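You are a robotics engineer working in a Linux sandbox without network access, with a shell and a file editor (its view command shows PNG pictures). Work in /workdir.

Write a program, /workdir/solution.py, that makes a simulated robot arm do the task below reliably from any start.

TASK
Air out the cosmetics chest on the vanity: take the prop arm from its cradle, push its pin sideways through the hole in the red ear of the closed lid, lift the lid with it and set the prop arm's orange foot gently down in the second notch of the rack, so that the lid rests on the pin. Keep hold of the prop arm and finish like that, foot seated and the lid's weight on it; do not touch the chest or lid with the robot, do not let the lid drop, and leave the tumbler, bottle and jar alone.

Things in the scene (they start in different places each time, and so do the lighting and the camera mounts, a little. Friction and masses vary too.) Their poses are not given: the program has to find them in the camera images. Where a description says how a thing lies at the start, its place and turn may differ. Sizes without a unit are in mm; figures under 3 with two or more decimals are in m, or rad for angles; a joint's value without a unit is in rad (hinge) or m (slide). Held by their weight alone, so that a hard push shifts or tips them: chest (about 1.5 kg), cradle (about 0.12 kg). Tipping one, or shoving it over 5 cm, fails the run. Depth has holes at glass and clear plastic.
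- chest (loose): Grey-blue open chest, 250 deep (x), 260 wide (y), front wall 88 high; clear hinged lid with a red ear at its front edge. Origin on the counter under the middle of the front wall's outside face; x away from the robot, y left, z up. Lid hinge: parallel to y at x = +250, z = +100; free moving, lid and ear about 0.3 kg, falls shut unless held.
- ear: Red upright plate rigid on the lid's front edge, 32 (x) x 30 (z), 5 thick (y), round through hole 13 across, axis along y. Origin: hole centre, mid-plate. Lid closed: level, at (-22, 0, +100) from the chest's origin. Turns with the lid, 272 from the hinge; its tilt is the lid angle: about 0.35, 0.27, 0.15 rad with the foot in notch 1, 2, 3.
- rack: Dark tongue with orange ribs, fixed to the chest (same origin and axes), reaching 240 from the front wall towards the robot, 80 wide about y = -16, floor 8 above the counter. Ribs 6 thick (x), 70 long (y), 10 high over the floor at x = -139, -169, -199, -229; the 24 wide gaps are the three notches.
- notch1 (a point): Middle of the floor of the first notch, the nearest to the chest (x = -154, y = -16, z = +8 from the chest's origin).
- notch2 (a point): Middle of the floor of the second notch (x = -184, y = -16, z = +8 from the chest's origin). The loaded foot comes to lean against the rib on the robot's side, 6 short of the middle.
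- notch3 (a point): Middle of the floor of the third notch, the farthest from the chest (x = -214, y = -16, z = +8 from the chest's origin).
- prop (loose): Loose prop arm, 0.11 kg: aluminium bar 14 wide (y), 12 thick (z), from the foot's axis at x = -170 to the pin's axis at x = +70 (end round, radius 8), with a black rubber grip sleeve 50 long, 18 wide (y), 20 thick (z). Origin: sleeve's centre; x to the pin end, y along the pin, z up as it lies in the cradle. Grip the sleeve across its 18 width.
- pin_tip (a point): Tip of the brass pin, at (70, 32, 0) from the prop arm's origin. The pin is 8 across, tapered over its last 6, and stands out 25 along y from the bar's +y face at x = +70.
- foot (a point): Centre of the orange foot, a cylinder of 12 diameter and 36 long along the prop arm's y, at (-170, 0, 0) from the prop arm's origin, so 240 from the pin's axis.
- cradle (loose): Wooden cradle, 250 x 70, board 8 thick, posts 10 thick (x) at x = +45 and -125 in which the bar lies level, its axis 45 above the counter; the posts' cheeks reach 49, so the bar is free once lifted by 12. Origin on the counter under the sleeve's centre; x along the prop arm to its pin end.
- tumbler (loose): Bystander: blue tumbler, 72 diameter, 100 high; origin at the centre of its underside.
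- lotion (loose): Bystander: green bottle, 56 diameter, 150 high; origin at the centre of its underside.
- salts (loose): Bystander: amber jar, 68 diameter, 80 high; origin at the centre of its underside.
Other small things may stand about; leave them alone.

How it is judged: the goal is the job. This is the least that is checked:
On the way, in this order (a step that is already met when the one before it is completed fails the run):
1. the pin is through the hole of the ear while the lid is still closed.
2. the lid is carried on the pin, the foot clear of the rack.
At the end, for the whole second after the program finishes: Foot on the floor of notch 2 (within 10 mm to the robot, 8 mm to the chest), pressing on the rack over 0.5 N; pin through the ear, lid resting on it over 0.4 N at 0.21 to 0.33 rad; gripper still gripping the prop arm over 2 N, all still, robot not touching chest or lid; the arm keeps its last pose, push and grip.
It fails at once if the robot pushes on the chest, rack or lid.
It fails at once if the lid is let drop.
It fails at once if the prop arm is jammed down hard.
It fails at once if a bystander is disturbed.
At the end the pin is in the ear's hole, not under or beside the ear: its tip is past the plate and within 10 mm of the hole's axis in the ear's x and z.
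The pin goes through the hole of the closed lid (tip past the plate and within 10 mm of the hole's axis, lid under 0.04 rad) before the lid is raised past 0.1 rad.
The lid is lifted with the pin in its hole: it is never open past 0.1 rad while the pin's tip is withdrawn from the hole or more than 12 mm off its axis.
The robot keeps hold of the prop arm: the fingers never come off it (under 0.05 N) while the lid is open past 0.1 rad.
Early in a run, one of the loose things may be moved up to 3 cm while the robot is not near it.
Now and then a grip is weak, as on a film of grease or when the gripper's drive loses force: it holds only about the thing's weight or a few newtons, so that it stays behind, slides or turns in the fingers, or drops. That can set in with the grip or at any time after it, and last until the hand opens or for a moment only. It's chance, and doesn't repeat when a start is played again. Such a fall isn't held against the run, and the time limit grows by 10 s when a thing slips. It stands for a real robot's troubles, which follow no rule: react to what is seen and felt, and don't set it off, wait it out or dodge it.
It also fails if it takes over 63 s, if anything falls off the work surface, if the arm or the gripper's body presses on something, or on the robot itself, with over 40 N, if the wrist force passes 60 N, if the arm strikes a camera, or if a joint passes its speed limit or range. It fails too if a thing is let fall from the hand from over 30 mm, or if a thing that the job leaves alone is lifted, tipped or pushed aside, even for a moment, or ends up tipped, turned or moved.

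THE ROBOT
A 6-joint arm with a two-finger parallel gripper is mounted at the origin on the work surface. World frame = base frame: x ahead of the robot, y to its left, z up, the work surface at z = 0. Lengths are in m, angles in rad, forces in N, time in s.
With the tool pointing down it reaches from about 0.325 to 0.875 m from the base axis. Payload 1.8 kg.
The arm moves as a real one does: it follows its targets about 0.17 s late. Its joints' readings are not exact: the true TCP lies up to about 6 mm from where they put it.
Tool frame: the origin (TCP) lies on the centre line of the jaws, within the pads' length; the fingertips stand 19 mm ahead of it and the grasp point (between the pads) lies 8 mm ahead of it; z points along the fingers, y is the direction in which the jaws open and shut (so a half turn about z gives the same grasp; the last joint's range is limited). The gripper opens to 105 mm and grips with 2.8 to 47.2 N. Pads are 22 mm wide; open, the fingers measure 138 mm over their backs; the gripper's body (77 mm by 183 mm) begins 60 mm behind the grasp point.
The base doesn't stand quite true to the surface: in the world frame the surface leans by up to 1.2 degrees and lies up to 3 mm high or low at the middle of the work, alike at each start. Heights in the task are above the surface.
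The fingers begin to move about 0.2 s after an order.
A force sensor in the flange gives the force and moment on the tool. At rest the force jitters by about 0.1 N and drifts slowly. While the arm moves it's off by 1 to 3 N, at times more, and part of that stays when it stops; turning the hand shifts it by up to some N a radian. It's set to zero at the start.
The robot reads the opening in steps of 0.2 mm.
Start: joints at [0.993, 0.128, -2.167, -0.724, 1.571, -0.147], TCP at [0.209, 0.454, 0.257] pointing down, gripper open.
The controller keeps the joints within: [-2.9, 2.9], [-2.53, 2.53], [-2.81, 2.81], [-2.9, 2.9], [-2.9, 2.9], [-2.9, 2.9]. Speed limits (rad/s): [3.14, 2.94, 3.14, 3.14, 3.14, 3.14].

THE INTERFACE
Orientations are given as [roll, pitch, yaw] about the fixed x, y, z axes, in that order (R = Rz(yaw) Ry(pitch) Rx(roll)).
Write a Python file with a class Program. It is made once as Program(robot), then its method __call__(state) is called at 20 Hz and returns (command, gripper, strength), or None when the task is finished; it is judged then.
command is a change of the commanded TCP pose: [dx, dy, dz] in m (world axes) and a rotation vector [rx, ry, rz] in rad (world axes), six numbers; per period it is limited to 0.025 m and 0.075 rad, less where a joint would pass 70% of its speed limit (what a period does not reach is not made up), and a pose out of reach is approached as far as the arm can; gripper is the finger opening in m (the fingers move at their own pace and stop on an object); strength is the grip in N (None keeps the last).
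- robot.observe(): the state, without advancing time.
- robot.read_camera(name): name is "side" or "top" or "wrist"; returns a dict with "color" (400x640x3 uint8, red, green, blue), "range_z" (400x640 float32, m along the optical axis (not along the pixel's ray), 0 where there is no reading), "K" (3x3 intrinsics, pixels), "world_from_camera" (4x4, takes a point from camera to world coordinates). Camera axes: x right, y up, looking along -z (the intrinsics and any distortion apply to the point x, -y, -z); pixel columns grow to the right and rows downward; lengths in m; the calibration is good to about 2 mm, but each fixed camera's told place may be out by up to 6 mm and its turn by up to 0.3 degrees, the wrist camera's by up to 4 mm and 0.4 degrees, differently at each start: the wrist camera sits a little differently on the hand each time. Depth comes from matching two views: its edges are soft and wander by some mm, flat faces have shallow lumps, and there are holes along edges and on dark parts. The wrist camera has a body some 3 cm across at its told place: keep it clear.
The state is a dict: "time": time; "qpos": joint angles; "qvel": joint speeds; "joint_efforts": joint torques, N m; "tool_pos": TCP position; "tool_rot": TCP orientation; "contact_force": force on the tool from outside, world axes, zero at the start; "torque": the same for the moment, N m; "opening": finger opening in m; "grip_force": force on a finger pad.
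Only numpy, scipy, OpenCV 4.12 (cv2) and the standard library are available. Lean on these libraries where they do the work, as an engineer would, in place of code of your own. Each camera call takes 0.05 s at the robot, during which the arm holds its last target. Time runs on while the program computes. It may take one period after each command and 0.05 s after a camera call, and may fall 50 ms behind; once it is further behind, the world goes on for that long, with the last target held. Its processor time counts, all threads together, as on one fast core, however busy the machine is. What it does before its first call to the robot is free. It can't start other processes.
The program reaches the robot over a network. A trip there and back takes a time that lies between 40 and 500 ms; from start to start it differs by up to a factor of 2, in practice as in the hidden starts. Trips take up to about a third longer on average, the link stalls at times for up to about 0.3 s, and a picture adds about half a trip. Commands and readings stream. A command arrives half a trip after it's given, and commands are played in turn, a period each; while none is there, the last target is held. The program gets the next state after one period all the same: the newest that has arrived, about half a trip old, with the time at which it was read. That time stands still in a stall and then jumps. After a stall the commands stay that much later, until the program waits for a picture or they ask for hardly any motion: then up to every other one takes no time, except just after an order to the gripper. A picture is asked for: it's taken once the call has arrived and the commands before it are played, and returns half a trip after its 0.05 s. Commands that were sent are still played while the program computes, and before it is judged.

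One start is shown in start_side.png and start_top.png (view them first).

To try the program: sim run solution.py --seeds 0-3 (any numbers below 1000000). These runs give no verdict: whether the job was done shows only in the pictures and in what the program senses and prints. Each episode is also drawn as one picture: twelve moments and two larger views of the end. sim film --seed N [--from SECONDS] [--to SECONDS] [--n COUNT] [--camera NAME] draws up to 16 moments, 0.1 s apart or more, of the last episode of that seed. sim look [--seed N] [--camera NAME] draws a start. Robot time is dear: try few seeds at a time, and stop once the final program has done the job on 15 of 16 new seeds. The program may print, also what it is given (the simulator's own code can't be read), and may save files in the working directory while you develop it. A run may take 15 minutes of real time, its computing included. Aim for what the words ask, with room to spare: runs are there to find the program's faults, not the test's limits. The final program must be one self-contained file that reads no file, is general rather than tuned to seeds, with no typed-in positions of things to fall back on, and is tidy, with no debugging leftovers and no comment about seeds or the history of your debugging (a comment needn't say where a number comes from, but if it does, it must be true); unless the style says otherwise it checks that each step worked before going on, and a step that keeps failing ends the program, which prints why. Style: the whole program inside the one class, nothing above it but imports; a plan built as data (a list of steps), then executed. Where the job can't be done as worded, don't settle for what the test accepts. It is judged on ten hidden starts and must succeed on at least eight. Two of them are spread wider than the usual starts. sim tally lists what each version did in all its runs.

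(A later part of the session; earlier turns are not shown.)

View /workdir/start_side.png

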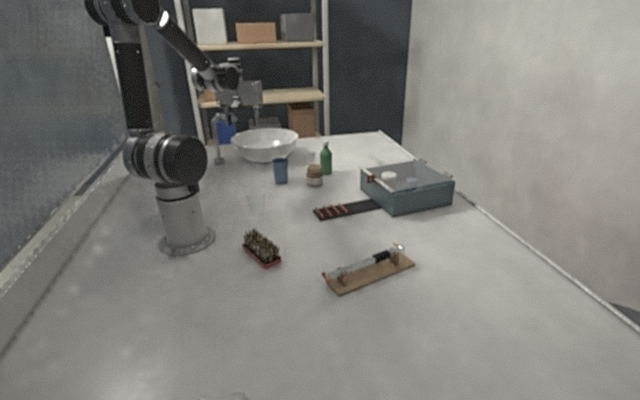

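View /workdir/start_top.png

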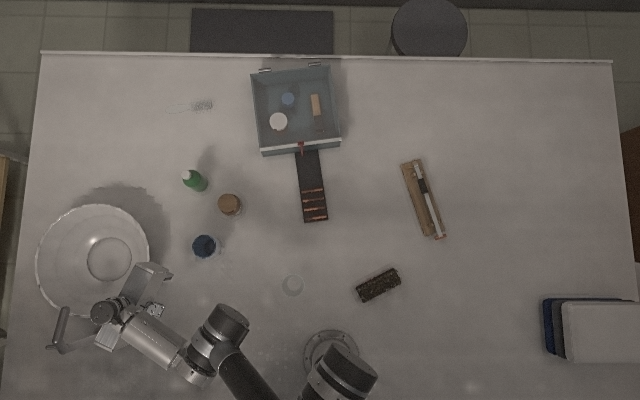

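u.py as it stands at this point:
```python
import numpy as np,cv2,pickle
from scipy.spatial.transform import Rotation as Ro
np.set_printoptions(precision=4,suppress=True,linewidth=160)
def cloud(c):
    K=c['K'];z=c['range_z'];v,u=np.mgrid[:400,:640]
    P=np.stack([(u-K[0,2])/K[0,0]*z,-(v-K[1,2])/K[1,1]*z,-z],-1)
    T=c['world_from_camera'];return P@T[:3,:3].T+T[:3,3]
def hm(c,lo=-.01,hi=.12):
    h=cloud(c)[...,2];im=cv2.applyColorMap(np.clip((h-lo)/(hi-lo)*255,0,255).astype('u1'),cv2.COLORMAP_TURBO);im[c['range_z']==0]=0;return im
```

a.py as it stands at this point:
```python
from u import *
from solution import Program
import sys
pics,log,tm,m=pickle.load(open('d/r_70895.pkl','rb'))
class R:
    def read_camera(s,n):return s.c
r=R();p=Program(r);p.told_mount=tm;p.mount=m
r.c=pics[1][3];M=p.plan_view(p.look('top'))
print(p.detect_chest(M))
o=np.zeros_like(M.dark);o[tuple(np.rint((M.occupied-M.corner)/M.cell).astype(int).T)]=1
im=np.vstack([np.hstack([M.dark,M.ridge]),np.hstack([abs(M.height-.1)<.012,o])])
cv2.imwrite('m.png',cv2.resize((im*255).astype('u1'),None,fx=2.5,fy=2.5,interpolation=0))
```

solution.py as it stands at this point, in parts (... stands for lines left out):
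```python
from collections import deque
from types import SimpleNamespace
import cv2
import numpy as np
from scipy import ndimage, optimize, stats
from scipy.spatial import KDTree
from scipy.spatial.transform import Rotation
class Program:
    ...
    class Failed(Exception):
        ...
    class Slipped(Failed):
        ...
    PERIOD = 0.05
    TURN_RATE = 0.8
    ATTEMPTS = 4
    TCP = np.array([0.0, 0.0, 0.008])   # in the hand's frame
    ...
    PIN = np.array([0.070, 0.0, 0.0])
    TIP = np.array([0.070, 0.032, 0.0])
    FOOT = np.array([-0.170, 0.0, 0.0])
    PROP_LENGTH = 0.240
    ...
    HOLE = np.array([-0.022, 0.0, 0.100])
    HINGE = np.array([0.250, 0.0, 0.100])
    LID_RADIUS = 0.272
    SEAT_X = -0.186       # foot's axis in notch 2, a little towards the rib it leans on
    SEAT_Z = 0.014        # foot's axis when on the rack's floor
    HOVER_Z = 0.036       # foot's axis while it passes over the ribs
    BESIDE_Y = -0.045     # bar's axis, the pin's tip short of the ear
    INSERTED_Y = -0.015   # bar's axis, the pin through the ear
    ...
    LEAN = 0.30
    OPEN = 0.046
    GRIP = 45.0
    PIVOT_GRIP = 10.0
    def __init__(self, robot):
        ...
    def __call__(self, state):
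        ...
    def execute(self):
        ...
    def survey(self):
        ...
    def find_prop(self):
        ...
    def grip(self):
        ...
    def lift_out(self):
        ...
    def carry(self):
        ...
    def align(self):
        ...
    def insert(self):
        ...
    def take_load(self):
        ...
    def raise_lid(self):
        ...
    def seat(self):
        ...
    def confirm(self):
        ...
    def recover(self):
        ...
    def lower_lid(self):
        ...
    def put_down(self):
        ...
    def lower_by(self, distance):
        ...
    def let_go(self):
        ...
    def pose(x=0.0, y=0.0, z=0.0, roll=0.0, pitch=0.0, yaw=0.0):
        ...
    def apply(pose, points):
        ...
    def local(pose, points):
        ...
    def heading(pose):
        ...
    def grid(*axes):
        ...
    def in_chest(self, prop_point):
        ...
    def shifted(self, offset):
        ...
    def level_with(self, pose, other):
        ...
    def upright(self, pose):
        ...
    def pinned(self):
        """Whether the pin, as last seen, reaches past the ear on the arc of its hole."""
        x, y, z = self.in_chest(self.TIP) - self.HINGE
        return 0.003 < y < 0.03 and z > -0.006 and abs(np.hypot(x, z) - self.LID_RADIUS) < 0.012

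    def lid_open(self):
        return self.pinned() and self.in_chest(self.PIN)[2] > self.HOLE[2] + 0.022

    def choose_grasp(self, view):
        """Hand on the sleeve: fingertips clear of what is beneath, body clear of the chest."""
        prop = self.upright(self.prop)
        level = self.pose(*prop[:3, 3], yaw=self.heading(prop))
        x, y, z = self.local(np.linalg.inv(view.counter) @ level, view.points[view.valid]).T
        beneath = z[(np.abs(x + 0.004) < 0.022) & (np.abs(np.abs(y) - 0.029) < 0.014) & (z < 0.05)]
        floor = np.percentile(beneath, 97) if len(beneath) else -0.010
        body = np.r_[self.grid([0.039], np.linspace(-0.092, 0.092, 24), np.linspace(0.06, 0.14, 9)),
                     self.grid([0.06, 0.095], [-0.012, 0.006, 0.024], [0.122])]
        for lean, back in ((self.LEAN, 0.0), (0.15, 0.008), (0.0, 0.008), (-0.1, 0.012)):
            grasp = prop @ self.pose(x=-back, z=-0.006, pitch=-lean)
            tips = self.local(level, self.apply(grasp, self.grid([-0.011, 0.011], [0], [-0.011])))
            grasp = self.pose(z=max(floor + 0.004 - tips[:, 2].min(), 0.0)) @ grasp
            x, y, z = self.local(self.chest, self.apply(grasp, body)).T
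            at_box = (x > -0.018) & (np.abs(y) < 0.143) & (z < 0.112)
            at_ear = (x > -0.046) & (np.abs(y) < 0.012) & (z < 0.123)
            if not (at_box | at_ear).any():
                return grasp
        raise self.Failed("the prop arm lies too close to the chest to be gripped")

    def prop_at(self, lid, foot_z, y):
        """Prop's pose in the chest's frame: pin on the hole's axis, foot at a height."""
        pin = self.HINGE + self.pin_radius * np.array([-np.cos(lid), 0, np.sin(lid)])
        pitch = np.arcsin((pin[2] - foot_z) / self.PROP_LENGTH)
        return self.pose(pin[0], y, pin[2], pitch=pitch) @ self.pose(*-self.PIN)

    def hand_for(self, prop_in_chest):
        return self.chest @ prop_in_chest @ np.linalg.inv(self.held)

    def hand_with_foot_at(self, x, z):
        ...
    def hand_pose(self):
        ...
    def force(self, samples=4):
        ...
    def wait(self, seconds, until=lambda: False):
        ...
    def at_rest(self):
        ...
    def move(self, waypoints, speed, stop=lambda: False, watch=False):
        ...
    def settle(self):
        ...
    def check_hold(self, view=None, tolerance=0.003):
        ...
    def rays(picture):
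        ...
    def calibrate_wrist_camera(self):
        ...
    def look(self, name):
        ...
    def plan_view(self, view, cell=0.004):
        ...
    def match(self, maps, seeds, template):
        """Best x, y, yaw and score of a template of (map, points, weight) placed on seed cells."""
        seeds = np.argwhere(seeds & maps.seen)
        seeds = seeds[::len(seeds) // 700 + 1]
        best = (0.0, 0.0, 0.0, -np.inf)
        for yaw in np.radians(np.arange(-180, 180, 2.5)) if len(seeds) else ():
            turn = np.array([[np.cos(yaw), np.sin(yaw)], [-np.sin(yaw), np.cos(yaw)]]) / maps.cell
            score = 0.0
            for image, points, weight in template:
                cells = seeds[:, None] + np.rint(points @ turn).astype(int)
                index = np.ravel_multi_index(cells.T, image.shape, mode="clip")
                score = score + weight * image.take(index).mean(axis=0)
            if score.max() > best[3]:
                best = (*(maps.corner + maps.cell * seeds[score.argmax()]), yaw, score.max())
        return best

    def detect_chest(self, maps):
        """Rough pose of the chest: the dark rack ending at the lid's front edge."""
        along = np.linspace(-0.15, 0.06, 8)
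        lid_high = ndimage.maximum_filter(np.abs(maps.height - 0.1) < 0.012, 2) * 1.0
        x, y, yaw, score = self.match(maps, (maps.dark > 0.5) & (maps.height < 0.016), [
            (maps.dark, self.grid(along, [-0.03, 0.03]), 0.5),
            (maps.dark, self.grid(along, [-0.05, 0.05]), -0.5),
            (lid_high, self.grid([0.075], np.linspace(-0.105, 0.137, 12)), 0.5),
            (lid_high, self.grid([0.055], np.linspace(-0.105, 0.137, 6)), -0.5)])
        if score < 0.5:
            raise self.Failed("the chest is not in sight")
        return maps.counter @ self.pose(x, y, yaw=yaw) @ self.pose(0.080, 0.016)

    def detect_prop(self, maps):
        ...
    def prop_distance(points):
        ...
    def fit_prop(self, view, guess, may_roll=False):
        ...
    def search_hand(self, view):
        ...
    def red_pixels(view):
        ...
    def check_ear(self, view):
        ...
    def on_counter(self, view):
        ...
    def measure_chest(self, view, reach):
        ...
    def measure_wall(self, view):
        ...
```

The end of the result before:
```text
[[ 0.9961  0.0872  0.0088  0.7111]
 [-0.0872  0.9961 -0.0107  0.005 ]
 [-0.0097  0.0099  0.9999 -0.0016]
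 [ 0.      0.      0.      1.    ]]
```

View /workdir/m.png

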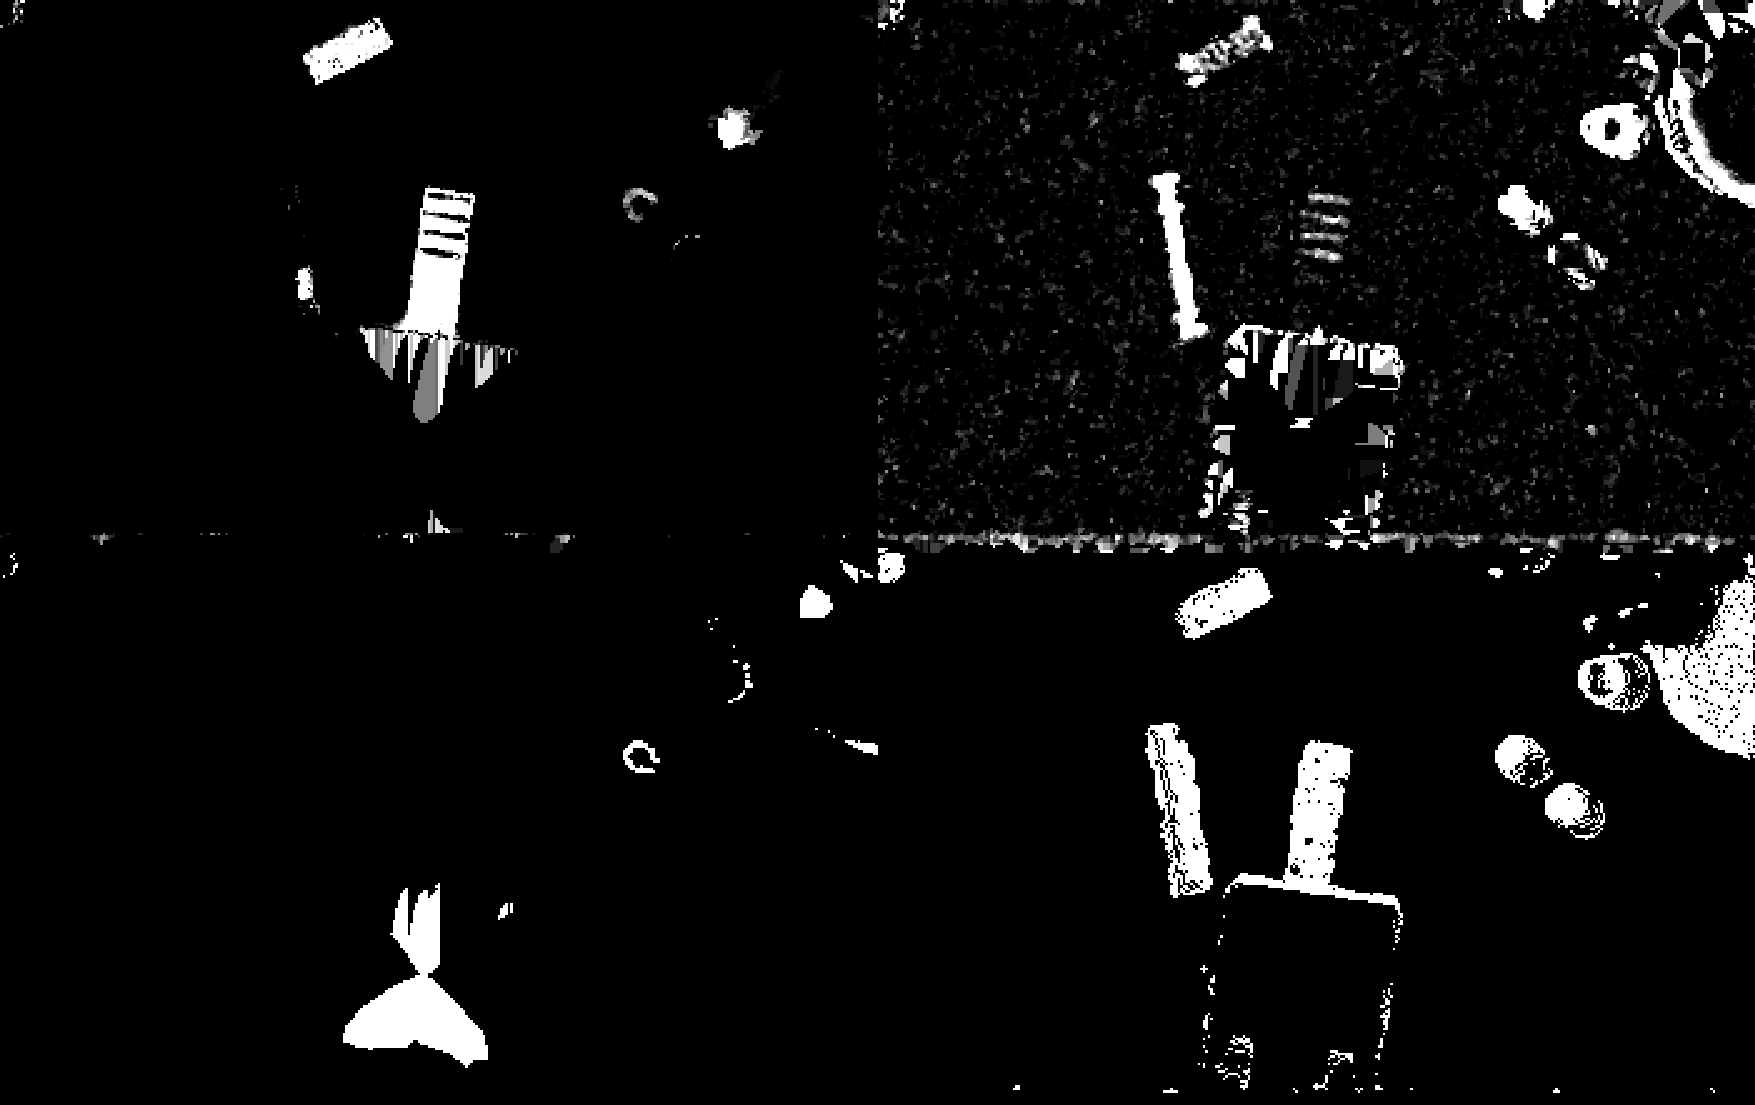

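```bash
cd /workdir; cat > edlib.py <<'E'
class Ed:
    def __init__(e):e.s=open('solution.py').read()
    def between(e,a,b,new):
        i=e.s.index(a);j=e.s.index(b,i);e.s=e.s[:i]+new+e.s[j:]
    def rep(e,a,b):
        assert e.s.count(a)==1,(a,e.s.count(a))
        e.s=e.s.replace(a,b)
    def save(e):open('solution.py','w').write(e.s)
E
python3 - <<'E'
from edlib import *
e=Ed()
e.between("        along = np.linspace(-0.15, 0.06, 8)","        if score < 0.5:",'''        along, across = np.linspace(-0.152, 0.058, 8), np.linspace(-0.105, 0.137, 12)
        wall = ((maps.height > 0.03) & maps.seen) * 1.0
        x, y, yaw, score = self.match(maps, (maps.dark > 0.5) & (maps.height < 0.016), [
            (maps.dark, self.grid(along + 0.018, [-0.034, 0.034]), 0.6),
            (maps.dark, self.grid(along, [-0.047, 0.047]), -0.6),
            (wall, self.grid([0.076], across), 0.4),
            (wall, self.grid([0.062], across[::2]), -0.4)])
''')
e.rep("// 700 + 1","// 1500 + 1")
e.between("    def choose_grasp","    def prop_at",'''    def choose_grasp(self, view):
        """Hand on the sleeve: fingertips clear of what is beneath, body clear of the chest."""
        prop = np.linalg.inv(view.counter) @ self.upright(self.prop)
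        scene = view.points[view.valid & (view.points[..., 2] < 0.125)]
        x, y, z = self.local(self.pose(*prop[:3, 3], yaw=self.heading(prop)), scene).T
        beneath = (np.abs(x + 0.006) < 0.022) & (np.abs(np.abs(y) - 0.029) < 0.014)
        floor = np.percentile(scene[beneath, 2], 97) if beneath.any() else prop[2, 3] - 0.010
        # The clear lid gives no depth, so tall things count as reaching up to its top.
        tall = scene[(scene[:, 2] > 0.065) & (self.prop_distance(self.local(prop, scene)) > 0.005)][::3]
        tall = KDTree(np.r_[tall, np.maximum(tall, [-np.inf, -np.inf, 0.104])])
        width = np.linspace(-0.092, 0.092, 38)
        body = np.r_[self.grid([0.039], width, np.linspace(0.06, 0.12, 13)),
                     self.grid(np.linspace(-0.039, 0.039, 16), width, [0.06]),
                     self.grid(*[[-0.015, 0.0, 0.015]] * 3) + self.mount[:3, 3]]
        for lean in np.arange(self.LEAN, -0.21, -0.05):
            for back, depth in ((0.0, 0.006), (0.011, 0.004), (0.011, -0.002)):
                grasp = prop @ self.pose(x=-back, z=-depth, pitch=-lean)
                tips = self.apply(grasp, self.grid([-0.011, 0.011], [0], [-0.011]))
                grasp[2, 3] += max(floor + 0.004 - tips[:, 2].min(), 0.0)
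                if np.isinf(tall.query(self.apply(grasp, body), distance_upper_bound=0.009)[0]).all():
                    return view.counter @ grasp
        raise self.Failed("the prop arm lies too close to the chest to be gripped")

''')
e.rep("x, y, z = self.local(self.pose(*prop[:3, 3]","x, y, _ = self.local(self.pose(*prop[:3, 3]")
e.save()
E
cat solution.py harness.py > dev.py; sim run dev.py --seeds 4-6
```

```text
seed 4: ran (26.21 s, 0.2 s of it while the program computed)
  peaks (forces smoothed over 0.04 s; joint_speed as a share of its limit): {'wrist_N': 4.04, 'joint_speed': 0.36}
  printed:
    0.11 survey cal [0.6 0.1 1.5]
    0.11 survey match [ 542.   144.  -130.9  910.6] 0.04
    0.11 survey match [ 462.  -376.  -349.1  981.7] 0.02
    4.28 find_prop match [ 470.  -362.8 -305.4  991.3] 0.01
    4.28 find_prop held [  37.7    8.6 -115.7    3.2  126.3   35.7] F [0.6 5.3 0.7] g 0.0 46.0
    6.58 grip held [ -1.7  -0.2   3.9  -1.5 297.2   7.7] F [0.9 4.9 1.2] g 45.0 17.5
    7.57 lift_out held [ -1.8  -0.4   3.9  -1.1 299.7   6.2] F [ 0.8  5.1 -0.7] g 45.0 17.5
    10.95 carry    chest [ 638.3  137.4   -9.2   10.7  -22.  -142.8] tip [  -4.9 -503.1  -33.6]
    10.95 carry held [ -1.8  -0.4   3.9  -1.  299.8   5.9] F [-0.5  4.5 -1.1] g 45.0 17.5
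    12.83 align held [ -1.8  -0.3   3.9  -1.1 299.8   6.3] F [ 0.1  4.6 -1. ] g 45.0 17.5
    12.83 align    chest [ 638.3  137.3   -9.3   10.6  -21.8 -143.8] tip [  0.4 -12.6   1.7]
    13.57 align held [ -1.8  -0.5   3.9  -1.7 299.8   8.2] F [-0.1  4.7 -1. ] g 45.0 17.5
    13.57 align    chest [ 638.2  137.3   -9.3   10.5  -21.6 -143.4] tip [ -0.1 -12.7   0.1]
    14.00 insert held [ -1.8  -0.4   3.9  -2.7 298.7  11.7] F [-0.2  4.8 -0.9] g 45.0 17.5
    14.43 insert held [ -1.8  -0.4   3.9  -1.1 299.6   6.4] F [-0.3  4.2 -1.2] g 45.0 17.5
    15.32 insert held [ -1.8  -0.3   3.9   0.1 299.6   2.4] F [-0.2  4.4 -1.3] g 45.0 17.5
    15.32 insert    chest [ 638.4  137.7   -9.4   10.1  -21.8 -143.1] tip [-0.1 16.4  0.3]
    16.45 take_load held [ -1.7  -0.4   3.9  -1.2 295.7   6.7] F [-1.1  4.4 -2.8] g 45.0 17.5
    16.88 raise_lid held [ -1.8  -0.4   3.9  -1.9 295.2   9. ] F [-1.2  4.8 -2.9] g 45.0 17.5
    17.32 raise_lid held [ -1.7  -0.6   3.9  -1.9 295.8   8.9] F [-0.9  4.5 -2.9] g 45.0 17.5
    17.75 raise_lid held [ -1.7  -0.4   3.9  -1.  295.7   6. ] F [-0.3  4.7 -3.5] g 45.0 17.5
    18.18 raise_lid held [ -1.8  -0.4   3.9  -0.3 295.7   3.7] F [-0.7  4.6 -3.6] g 45.0 17.5
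    18.81 raise_lid held [ -1.8  -0.4   3.9  -0.5 296.4   4.3] F [-1.3  4.7 -4.2] g 45.0 17.5
    18.81 raise_lid    wall [638.3 137.7  -8.1] foot [-186.6  -14.3   34.9] R 271.9
    19.23 seat held [ -1.8  -0.4   3.9  -1.6 297.1   7.9] F [-1.3  4.8 -4.3] g 45.0 17.5
    20.02 seat held [ -1.8  -0.3   3.9  -0.5 296.    4.3] F [-1.2  5.  -3.9] g 45.0 17.5
    24.75 confirm held [ -1.8  -0.3   3.9   0.  282.4   2.4] F [1.6 4.7 1.8] g 45.0 17.5
    24.75 confirm    wall [638.3 137.7  -8.1] foot [-187.1  -13.7   13.1] R 271.5
    Traceback (most recent call last):
      File "/workdir/dev.py", line 708, in __call__
        try:r=Base.__call__(s,st)
              ~~~~~~~~~~~~~^^^^^^
      File "/workdir/dev.py", line 85, in __call__
        command = next(self.commands, None)
      File "/workdir/dev.py", line 97, in execute
        yield from action()
      File "/workdir/dev.py", line 732, in g
        s.cur=n;s.t0=s.state['time'];return (yield from f(s,*a,**k))
                                             ^^^^^^^^^^^^^^^^^^^^^^
    TypeError: 'NoneType' object is not iterable
    
    saved d/r_43349.pkl
seed 5: ran (23.76 s, 0.29 s of it while the program computed)
  peaks (forces smoothed over 0.04 s; joint_speed as a share of its limit): {'wrist_N': 3.99, 'joint_speed': 0.31}
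  printed:
    0.09 survey cal [-1.3  1.1  0. ]
    0.09 survey match [574.  -12.  -87.3 925. ] 0.04
    0.09 survey match [ 550.  -216.  -436.3  919.3] 0.02
    3.68 find_prop match [ 554.  -214.7 -436.3 1000. ] 0.01
    3.68 find_prop held [  42.3    4.8 -119.6   -2.7  126.9    7.8] F [ 4.7 -1.9 -0.4] g 0.0 46.0
    6.08 grip held [ -1.8  -0.5   4.   -0.3 297.4   3.2] F [ 6.1 -2.7 -0.9] g 45.0 17.5
    7.04 lift_out held [ -1.8  -0.3   4.   -0.4 299.7   3.6] F [ 5.7 -2.1 -2.6] g 45.0 17.5
    9.36 carry    chest [631.2  12.3 -10.4  10.9 -18.3 -76.1] tip [  38.7 -223.   -34.7]
    9.36 carry held [ -1.7  -0.5   3.9  -0.5 300.4   4. ] F [ 4.  -0.9 -0.8] g 45.0 17.5
    11.07 align held [ -1.8  -0.2   4.    0.6 299.1   0.3] F [ 3.7 -0.8 -1.1] g 45.0 17.5
    11.07 align    chest [630.7  12.5 -10.4   9.8 -18.  -77. ] tip [  1.  -12.9   1.6]
    11.78 align held [ -1.8  -0.3   4.    0.4 299.    0.8] F [ 3.7 -0.8 -1. ] g 45.0 17.5
    11.78 align    chest [630.5  12.6 -10.4  10.1 -18.4 -79. ] tip [  0.2 -12.8  -0. ]
    12.21 insert held [ -1.8  -0.3   4.    0.1 300.    1.9] F [ 3.9 -1.1 -1. ] g 45.0 17.5
    12.62 insert held [ -1.8  -0.5   3.9  -0.8 300.    5.1] F [ 3.9 -1.3 -1.3] g 45.0 17.5
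    13.49 insert held [ -1.8  -0.3   4.   -0.3 299.6   3.4] F [ 3.9 -1.4 -1.3] g 45.0 17.5
    13.49 insert    chest [630.1  13.  -10.5   9.5 -18.7 -76. ] tip [ 0.7 16.8  0.4]
    14.56 take_load held [ -1.8  -0.4   4.    0.5 294.8   0.5] F [ 3.4 -1.2 -2.8] g 45.0 17.5
    14.97 raise_lid held [ -1.8  -0.5   4.    0.4 294.2   1. ] F [ 3.5 -1.2 -2.8] g 45.0 17.5
    15.39 raise_lid held [ -1.9  -0.2   4.    0.2 295.8   1.4] F [ 2.4 -1.1 -2.9] g 45.0 17.5
    15.88 raise_lid held [ -1.8  -0.4   4.   -0.7 295.3   4.5] F [ 2.3 -1.3 -2.7] g 45.0 17.5
    16.30 raise_lid held [ -1.8  -0.2   4.   -0.5 295.2   3.8] F [ 1.7 -1.2 -2.6] g 45.0 17.5
    16.91 raise_lid held [ -1.8  -0.3   4.   -0.1 294.3   2.5] F [ 0.7 -1.  -2.1] g 45.0 17.5
    16.91 raise_lid    wall [630.7  12.9  -9.4] foot [-187.6  -14.1   35.4] R 272.6
    17.32 seat held [ -1.8  -0.3   4.   -0.6 294.7   4.3] F [ 1.1 -0.7 -2.1] g 45.0 17.5
    18.09 seat held [ -1.8  -0.3   4.   -0.3 296.6   3.2] F [ 0.9 -1.1 -2.3] g 45.0 17.5
    22.26 confirm held [ -1.8  -0.3   4.    0.4 287.1   0.7] F [ 3.5 -1.   2.6] g 45.0 17.5
    22.26 confirm    wall [630.7  12.9  -9.3] foot [-186.6  -13.9   13.2] R 271.6
    Traceback (most recent call last):
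      File "/workdir/dev.py", line 708, in __call__
        try:r=Base.__call__(s,st)
              ~~~~~~~~~~~~~^^^^^^
      File "/workdir/dev.py", line 85, in __call__
        command = next(self.commands, None)
      File "/workdir/dev.py", line 97, in execute
        yield from action()
      File "/workdir/dev.py", line 732, in g
        s.cur=n;s.t0=s.state['time'];return (yield from f(s,*a,**k))
                                             ^^^^^^^^^^^^^^^^^^^^^^
    TypeError: 'NoneType' object is not iterable
    
    saved d/r_43364.pkl
seed 6: ran (30.77 s, 0.38 s of it while the program computed)
  peaks (forces smoothed over 0.04 s; joint_speed as a share of its limit): {'wrist_N': 4.71, 'joint_speed': 0.49}
  printed:
    0.09 survey cal [ 1.6  1.2 -4.2]
    0.09 survey match [566.   -7.9 -43.6 937.8] 0.04
    0.09 survey match [ 606.  -191.9 -261.8  992.3] 0.02
    3.88 find_prop match [ 609.5 -188.8 -261.8  989.3] 0.01
    3.88 find_prop held [  37.2    3.3 -123.7   13.3  125.5   -0.5] F [ 2.3 -5.  -0.5] g 0.0 46.0
    find prop: the prop arm lies too close to the chest to be gripped
    7.33 survey match [594.  -12.  -43.6 866.5] 0.04
    7.33 survey match [ 606.  -192.  -261.8  990.8] 0.02
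    10.91 find_prop match [ 605.3 -184.  -261.8 1000. ] 0.01
    10.91 find_prop held [  36.8    3.5 -123.3   13.1  125.5    0.9] F [ 2.1 -5.  -0.1] g 0.0 46.0
    13.42 grip held [  12.1   -0.3    1.3    1.  -152.1    5.7] F [ 2.9 -4.9  0.8] g 45.0 17.7
    14.48 lift_out held [  12.    -0.1    1.3    0.  -151.    -1. ] F [ 3.  -4.8 -0.3] g 45.0 17.5
    16.50 carry    chest [672.9   4.2 -10.5  12.7 -20.3 -39.1] tip [  38.3 -178.2  -32.9]
    16.50 carry held [  12.1   -0.4    1.4    0.9 -152.     4.5] F [ 3.  -4.3  1.5] g 45.0 17.5
    18.27 align held [  12.1   -0.3    1.3    1.1 -151.3    6.1] F [ 2.9 -4.1  1.2] g 45.0 17.5
    18.27 align    chest [672.2   4.3 -10.6  12.1 -21.  -39. ] tip [  0.7 -12.6   1.4]
    19.01 align held [  12.1   -0.2    1.3    1.1 -151.     5.9] F [ 2.8 -4.   1.1] g 45.0 17.5
    19.01 align    chest [672.4   4.3 -10.6  12.  -20.6 -38.9] tip [  0.3 -12.5   0.4]
    19.43 insert held [  12.1   -0.4    1.4    1.4 -151.5    8. ] F [ 3.1 -4.3  1.3] g 45.0 17.5
    19.84 insert held [  12.1   -0.3    1.3    1.2 -151.6    6.5] F [ 3.2 -4.3  1.3] g 45.0 17.5
    20.86 insert held [  12.    -0.3    1.4    0.8 -152.1    4.2] F [ 3.1 -4.1  1.2] g 45.0 17.5
    20.86 insert    chest [663.3   5.1 -10.4  11.4 -20.7 -37.7] tip [ 9.  16.4 -0.3]
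    21.78 take_load held [  12.    -0.5    1.2    0.5 -161.2    2.1] F [ 6.7 -4.7 -0.3] g 45.0 17.5
    22.20 raise_lid held [  12.    -0.5    1.2    0.6 -162.3    2.9] F [ 5.9 -4.8 -0.3] g 45.0 17.5
    22.62 raise_lid held [  12.1   -0.3    1.2    0.9 -162.8    4.7] F [ 6.3 -3.  -0.6] g 45.0 17.5
    23.03 raise_lid held [  12.1   -0.4    1.3    1.1 -157.3    6.1] F [ 2.8 -3.4  0.6] g 45.0 17.5
    24.04 raise_lid held [  12.    -0.2    1.3    0.6 -155.3    2.5] F [ 2.3 -3.9  1.2] g 45.0 17.5
    24.04 raise_lid    wall [664.    5.1  -9.5] foot [-186.7  -14.    36. ] R 272.4
    24.47 seat held [  11.9   -0.3    1.4    1.  -155.2    5.6] F [ 2.3 -4.1  1.4] g 45.0 17.5
    25.23 seat held [  12.    -0.5    1.3    1.4 -154.7    8.3] F [ 2.  -3.9  2.1] g 45.0 17.5
    29.35 confirm held [  12.    -0.4    1.3    0.8 -166.5    4.3] F [ 3.2 -4.   6.2] g 45.0 17.5
    29.35 confirm    wall [664.1   5.1  -9.5] foot [-187.1  -14.5   13.7] R 271.4
    Traceback (most recent call last):
      File "/workdir/dev.py", line 708, in __call__
        try:r=Base.__call__(s,st)
              ~~~~~~~~~~~~~^^^^^^
      File "/workdir/dev.py", line 85, in __call__
        command = next(self.commands, None)
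      File "/workdir/dev.py", line 97, in execute
        yield from action()
      File "/workdir/dev.py", line 732, in g
        s.cur=n;s.t0=s.state['time'];return (yield from f(s,*a,**k))
                                             ^^^^^^^^^^^^^^^^^^^^^^
    TypeError: 'NoneType' object is not iterable
    
    saved d/r_43366.pkl
seed 4 drawn, picture: /workdir/pics/film_8_4.png
seed 5 drawn, picture: /workdir/pics/film_8_5.png
seed 6 drawn, picture: /workdir/pics/film_8_6.png
3 run
```

```bash
cd /workdir; cat >> u.py <<'E'
def load(n):
    from solution import Program
    pics,log,tm,m=pickle.load(open(n if '/' in n else f'd/r_{n}.pkl','rb'))
    class R:
        def read_camera(s,n):return s.c
    r=R();p=Program(r);p.told_mount=tm;p.mount=m
    def view(i):
        r.c=pics[i][3];p.held=pics[i][4];p.chest=pics[i][5];return p.look(pics[i][0])
    return p,pics,log,view
def sheet(I,n=3):
    I=list(I);I+=[I[0]*0]*(-len(I)%n)
    cv2.imwrite('m.png',np.vstack([np.hstack(I[i:i+n]) for i in range(0,len(I),n)]))
E
cat > a.py <<'E'
from u import *
p,pics,log,view=load('43366')
print([(i,round(x[1],1),x[2]) for i,x in enumerate(pics)])
i=[i for i,x in enumerate(pics) if x[2]=='insert'][-1]
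v=view(i);a=v.color.copy();a[p.red_pixels(v)]=(0,255,0)
z=lambda a:cv2.resize(a[40:200,190:446,::-1],(640,400))
sheet([pics[1][3]['color'][...,::-1],pics[2][3]['color'][...,::-1],hm(pics[2][3]),z(v.color),z(a),pics[-1][3]['color'][...,::-1]])
v=view(2);P=p.fit_prop(v,p.detect_prop(p.plan_view(v)),True)
Q=p.local(np.linalg.inv(v.counter)@P,v.points[v.valid&(abs(v.points[...,2]-.1)<.01)])
for y in np.arange(.03,.12,.01):
    m=abs(Q[:,1]-y)<.005
    if m.any():print(y,Q[m,0].min(),Q[m,0].max(),Q[m,2].max())
Q=p.local(np.linalg.inv(v.counter)@v.hand,v.points)
for r in (322,330,345,352,360,380,398):print(r,[Q[r,c]*1e3 for c in (5,130,320,635)])
print(log[-1][0]['qpos'])
E
python3 a.py; sim film --seed 6 --from 11 --to 15 --n 4 --camera side
```

View /workdir/m.png

View /workdir/pics/film_8_6.png

```text
[(0, 0.0, 'survey'), (1, 0.1, 'survey'), (2, 3.9, 'find_prop'), (3, 7.3, 'survey'), (4, 10.9, 'find_prop'), (5, 13.4, 'grip'), (6, 14.5, 'lift_out'), (7, 16.5, 'carry'), (8, 18.3, 'align'), (9, 19.0, 'align'), (10, 19.4, 'insert'), (11, 19.8, 'insert'), (12, 20.9, 'insert'), (13, 21.8, 'take_load'), (14, 22.2, 'raise_lid'), (15, 22.6, 'raise_lid'), (16, 23.0, 'raise_lid'), (17, 24.0, 'raise_lid'), (18, 24.5, 'seat'), (19, 25.2, 'seat'), (20, 29.4, 'confirm')]
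0.03 -0.07224713141019028 -0.04999559495751521 0.06177560318545806
0.04 -0.13160590190287658 -0.13160590190287658 0.06059247368822621
0.08000000000000002 -0.11542830688593395 0.05595845286196011 0.06506444173159075
0.09000000000000001 0.028769788089048988 0.04094248507196915 0.05990427448904213
0.1 -0.13522734777355314 0.038951150820879646 0.05960387010325955
0.11000000000000001 0.023716518054867373 0.03659753405578576 0.05970423893159037
322 [array([-183.1843,  401.0563, -192.7808]), array([-184.0297,  243.0148, -193.8373]), array([-186.3262,    0.6438, -196.7265]), array([-191.3597, -412.8788, -203.0715])]
330 [array([-194.7456,  403.6744, -192.1173]), array([-197.5233,  246.2211, -195.4659]), array([-201.9452,    0.492 , -200.7971]), array([-205.2259, -418.5949, -204.723 ])]
345 [array([-221.0623,  414.4257, -195.5633]), array([19.7536, 54.6326, 73.5358]), array([-226.9538,    0.339 , -202.0779]), array([-231.0839, -428.0708, -206.6223])]
352 [array([-132.1321,  285.0736,  -87.7047]), array([22.253 , 51.3143, 78.5633]), array([14.2568,  6.2801, 69.9619]), array([ 22.0138, -68.2689,  78.3271])]
360 [array([22.5864, 78.0525, 81.3042]), array([22.4356, 49.7901, 81.1539]), array([22.0728,  6.5071, 80.7876]), array([ 22.1994, -65.6024,  80.9325])]
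380 [array([22.8232, 72.5965, 86.8784]), array([22.2913, 46.7976, 86.3868]), array([22.5703,  6.6107, 86.6572]), array([ 22.8218, -59.429 ,  86.908 ])]
398 [array([23.4879, 67.8278, 91.6169]), array([22.3503, 44.3325, 90.6456]), array([23.2997,  6.6973, 91.4714]), array([ 21.5859, -56.6753,  90.0156])]
[-0.1741  1.2671 -2.1021 -2.6834  1.6812 -0.0728]
picture: /workdir/pics/part_0_6.png
```

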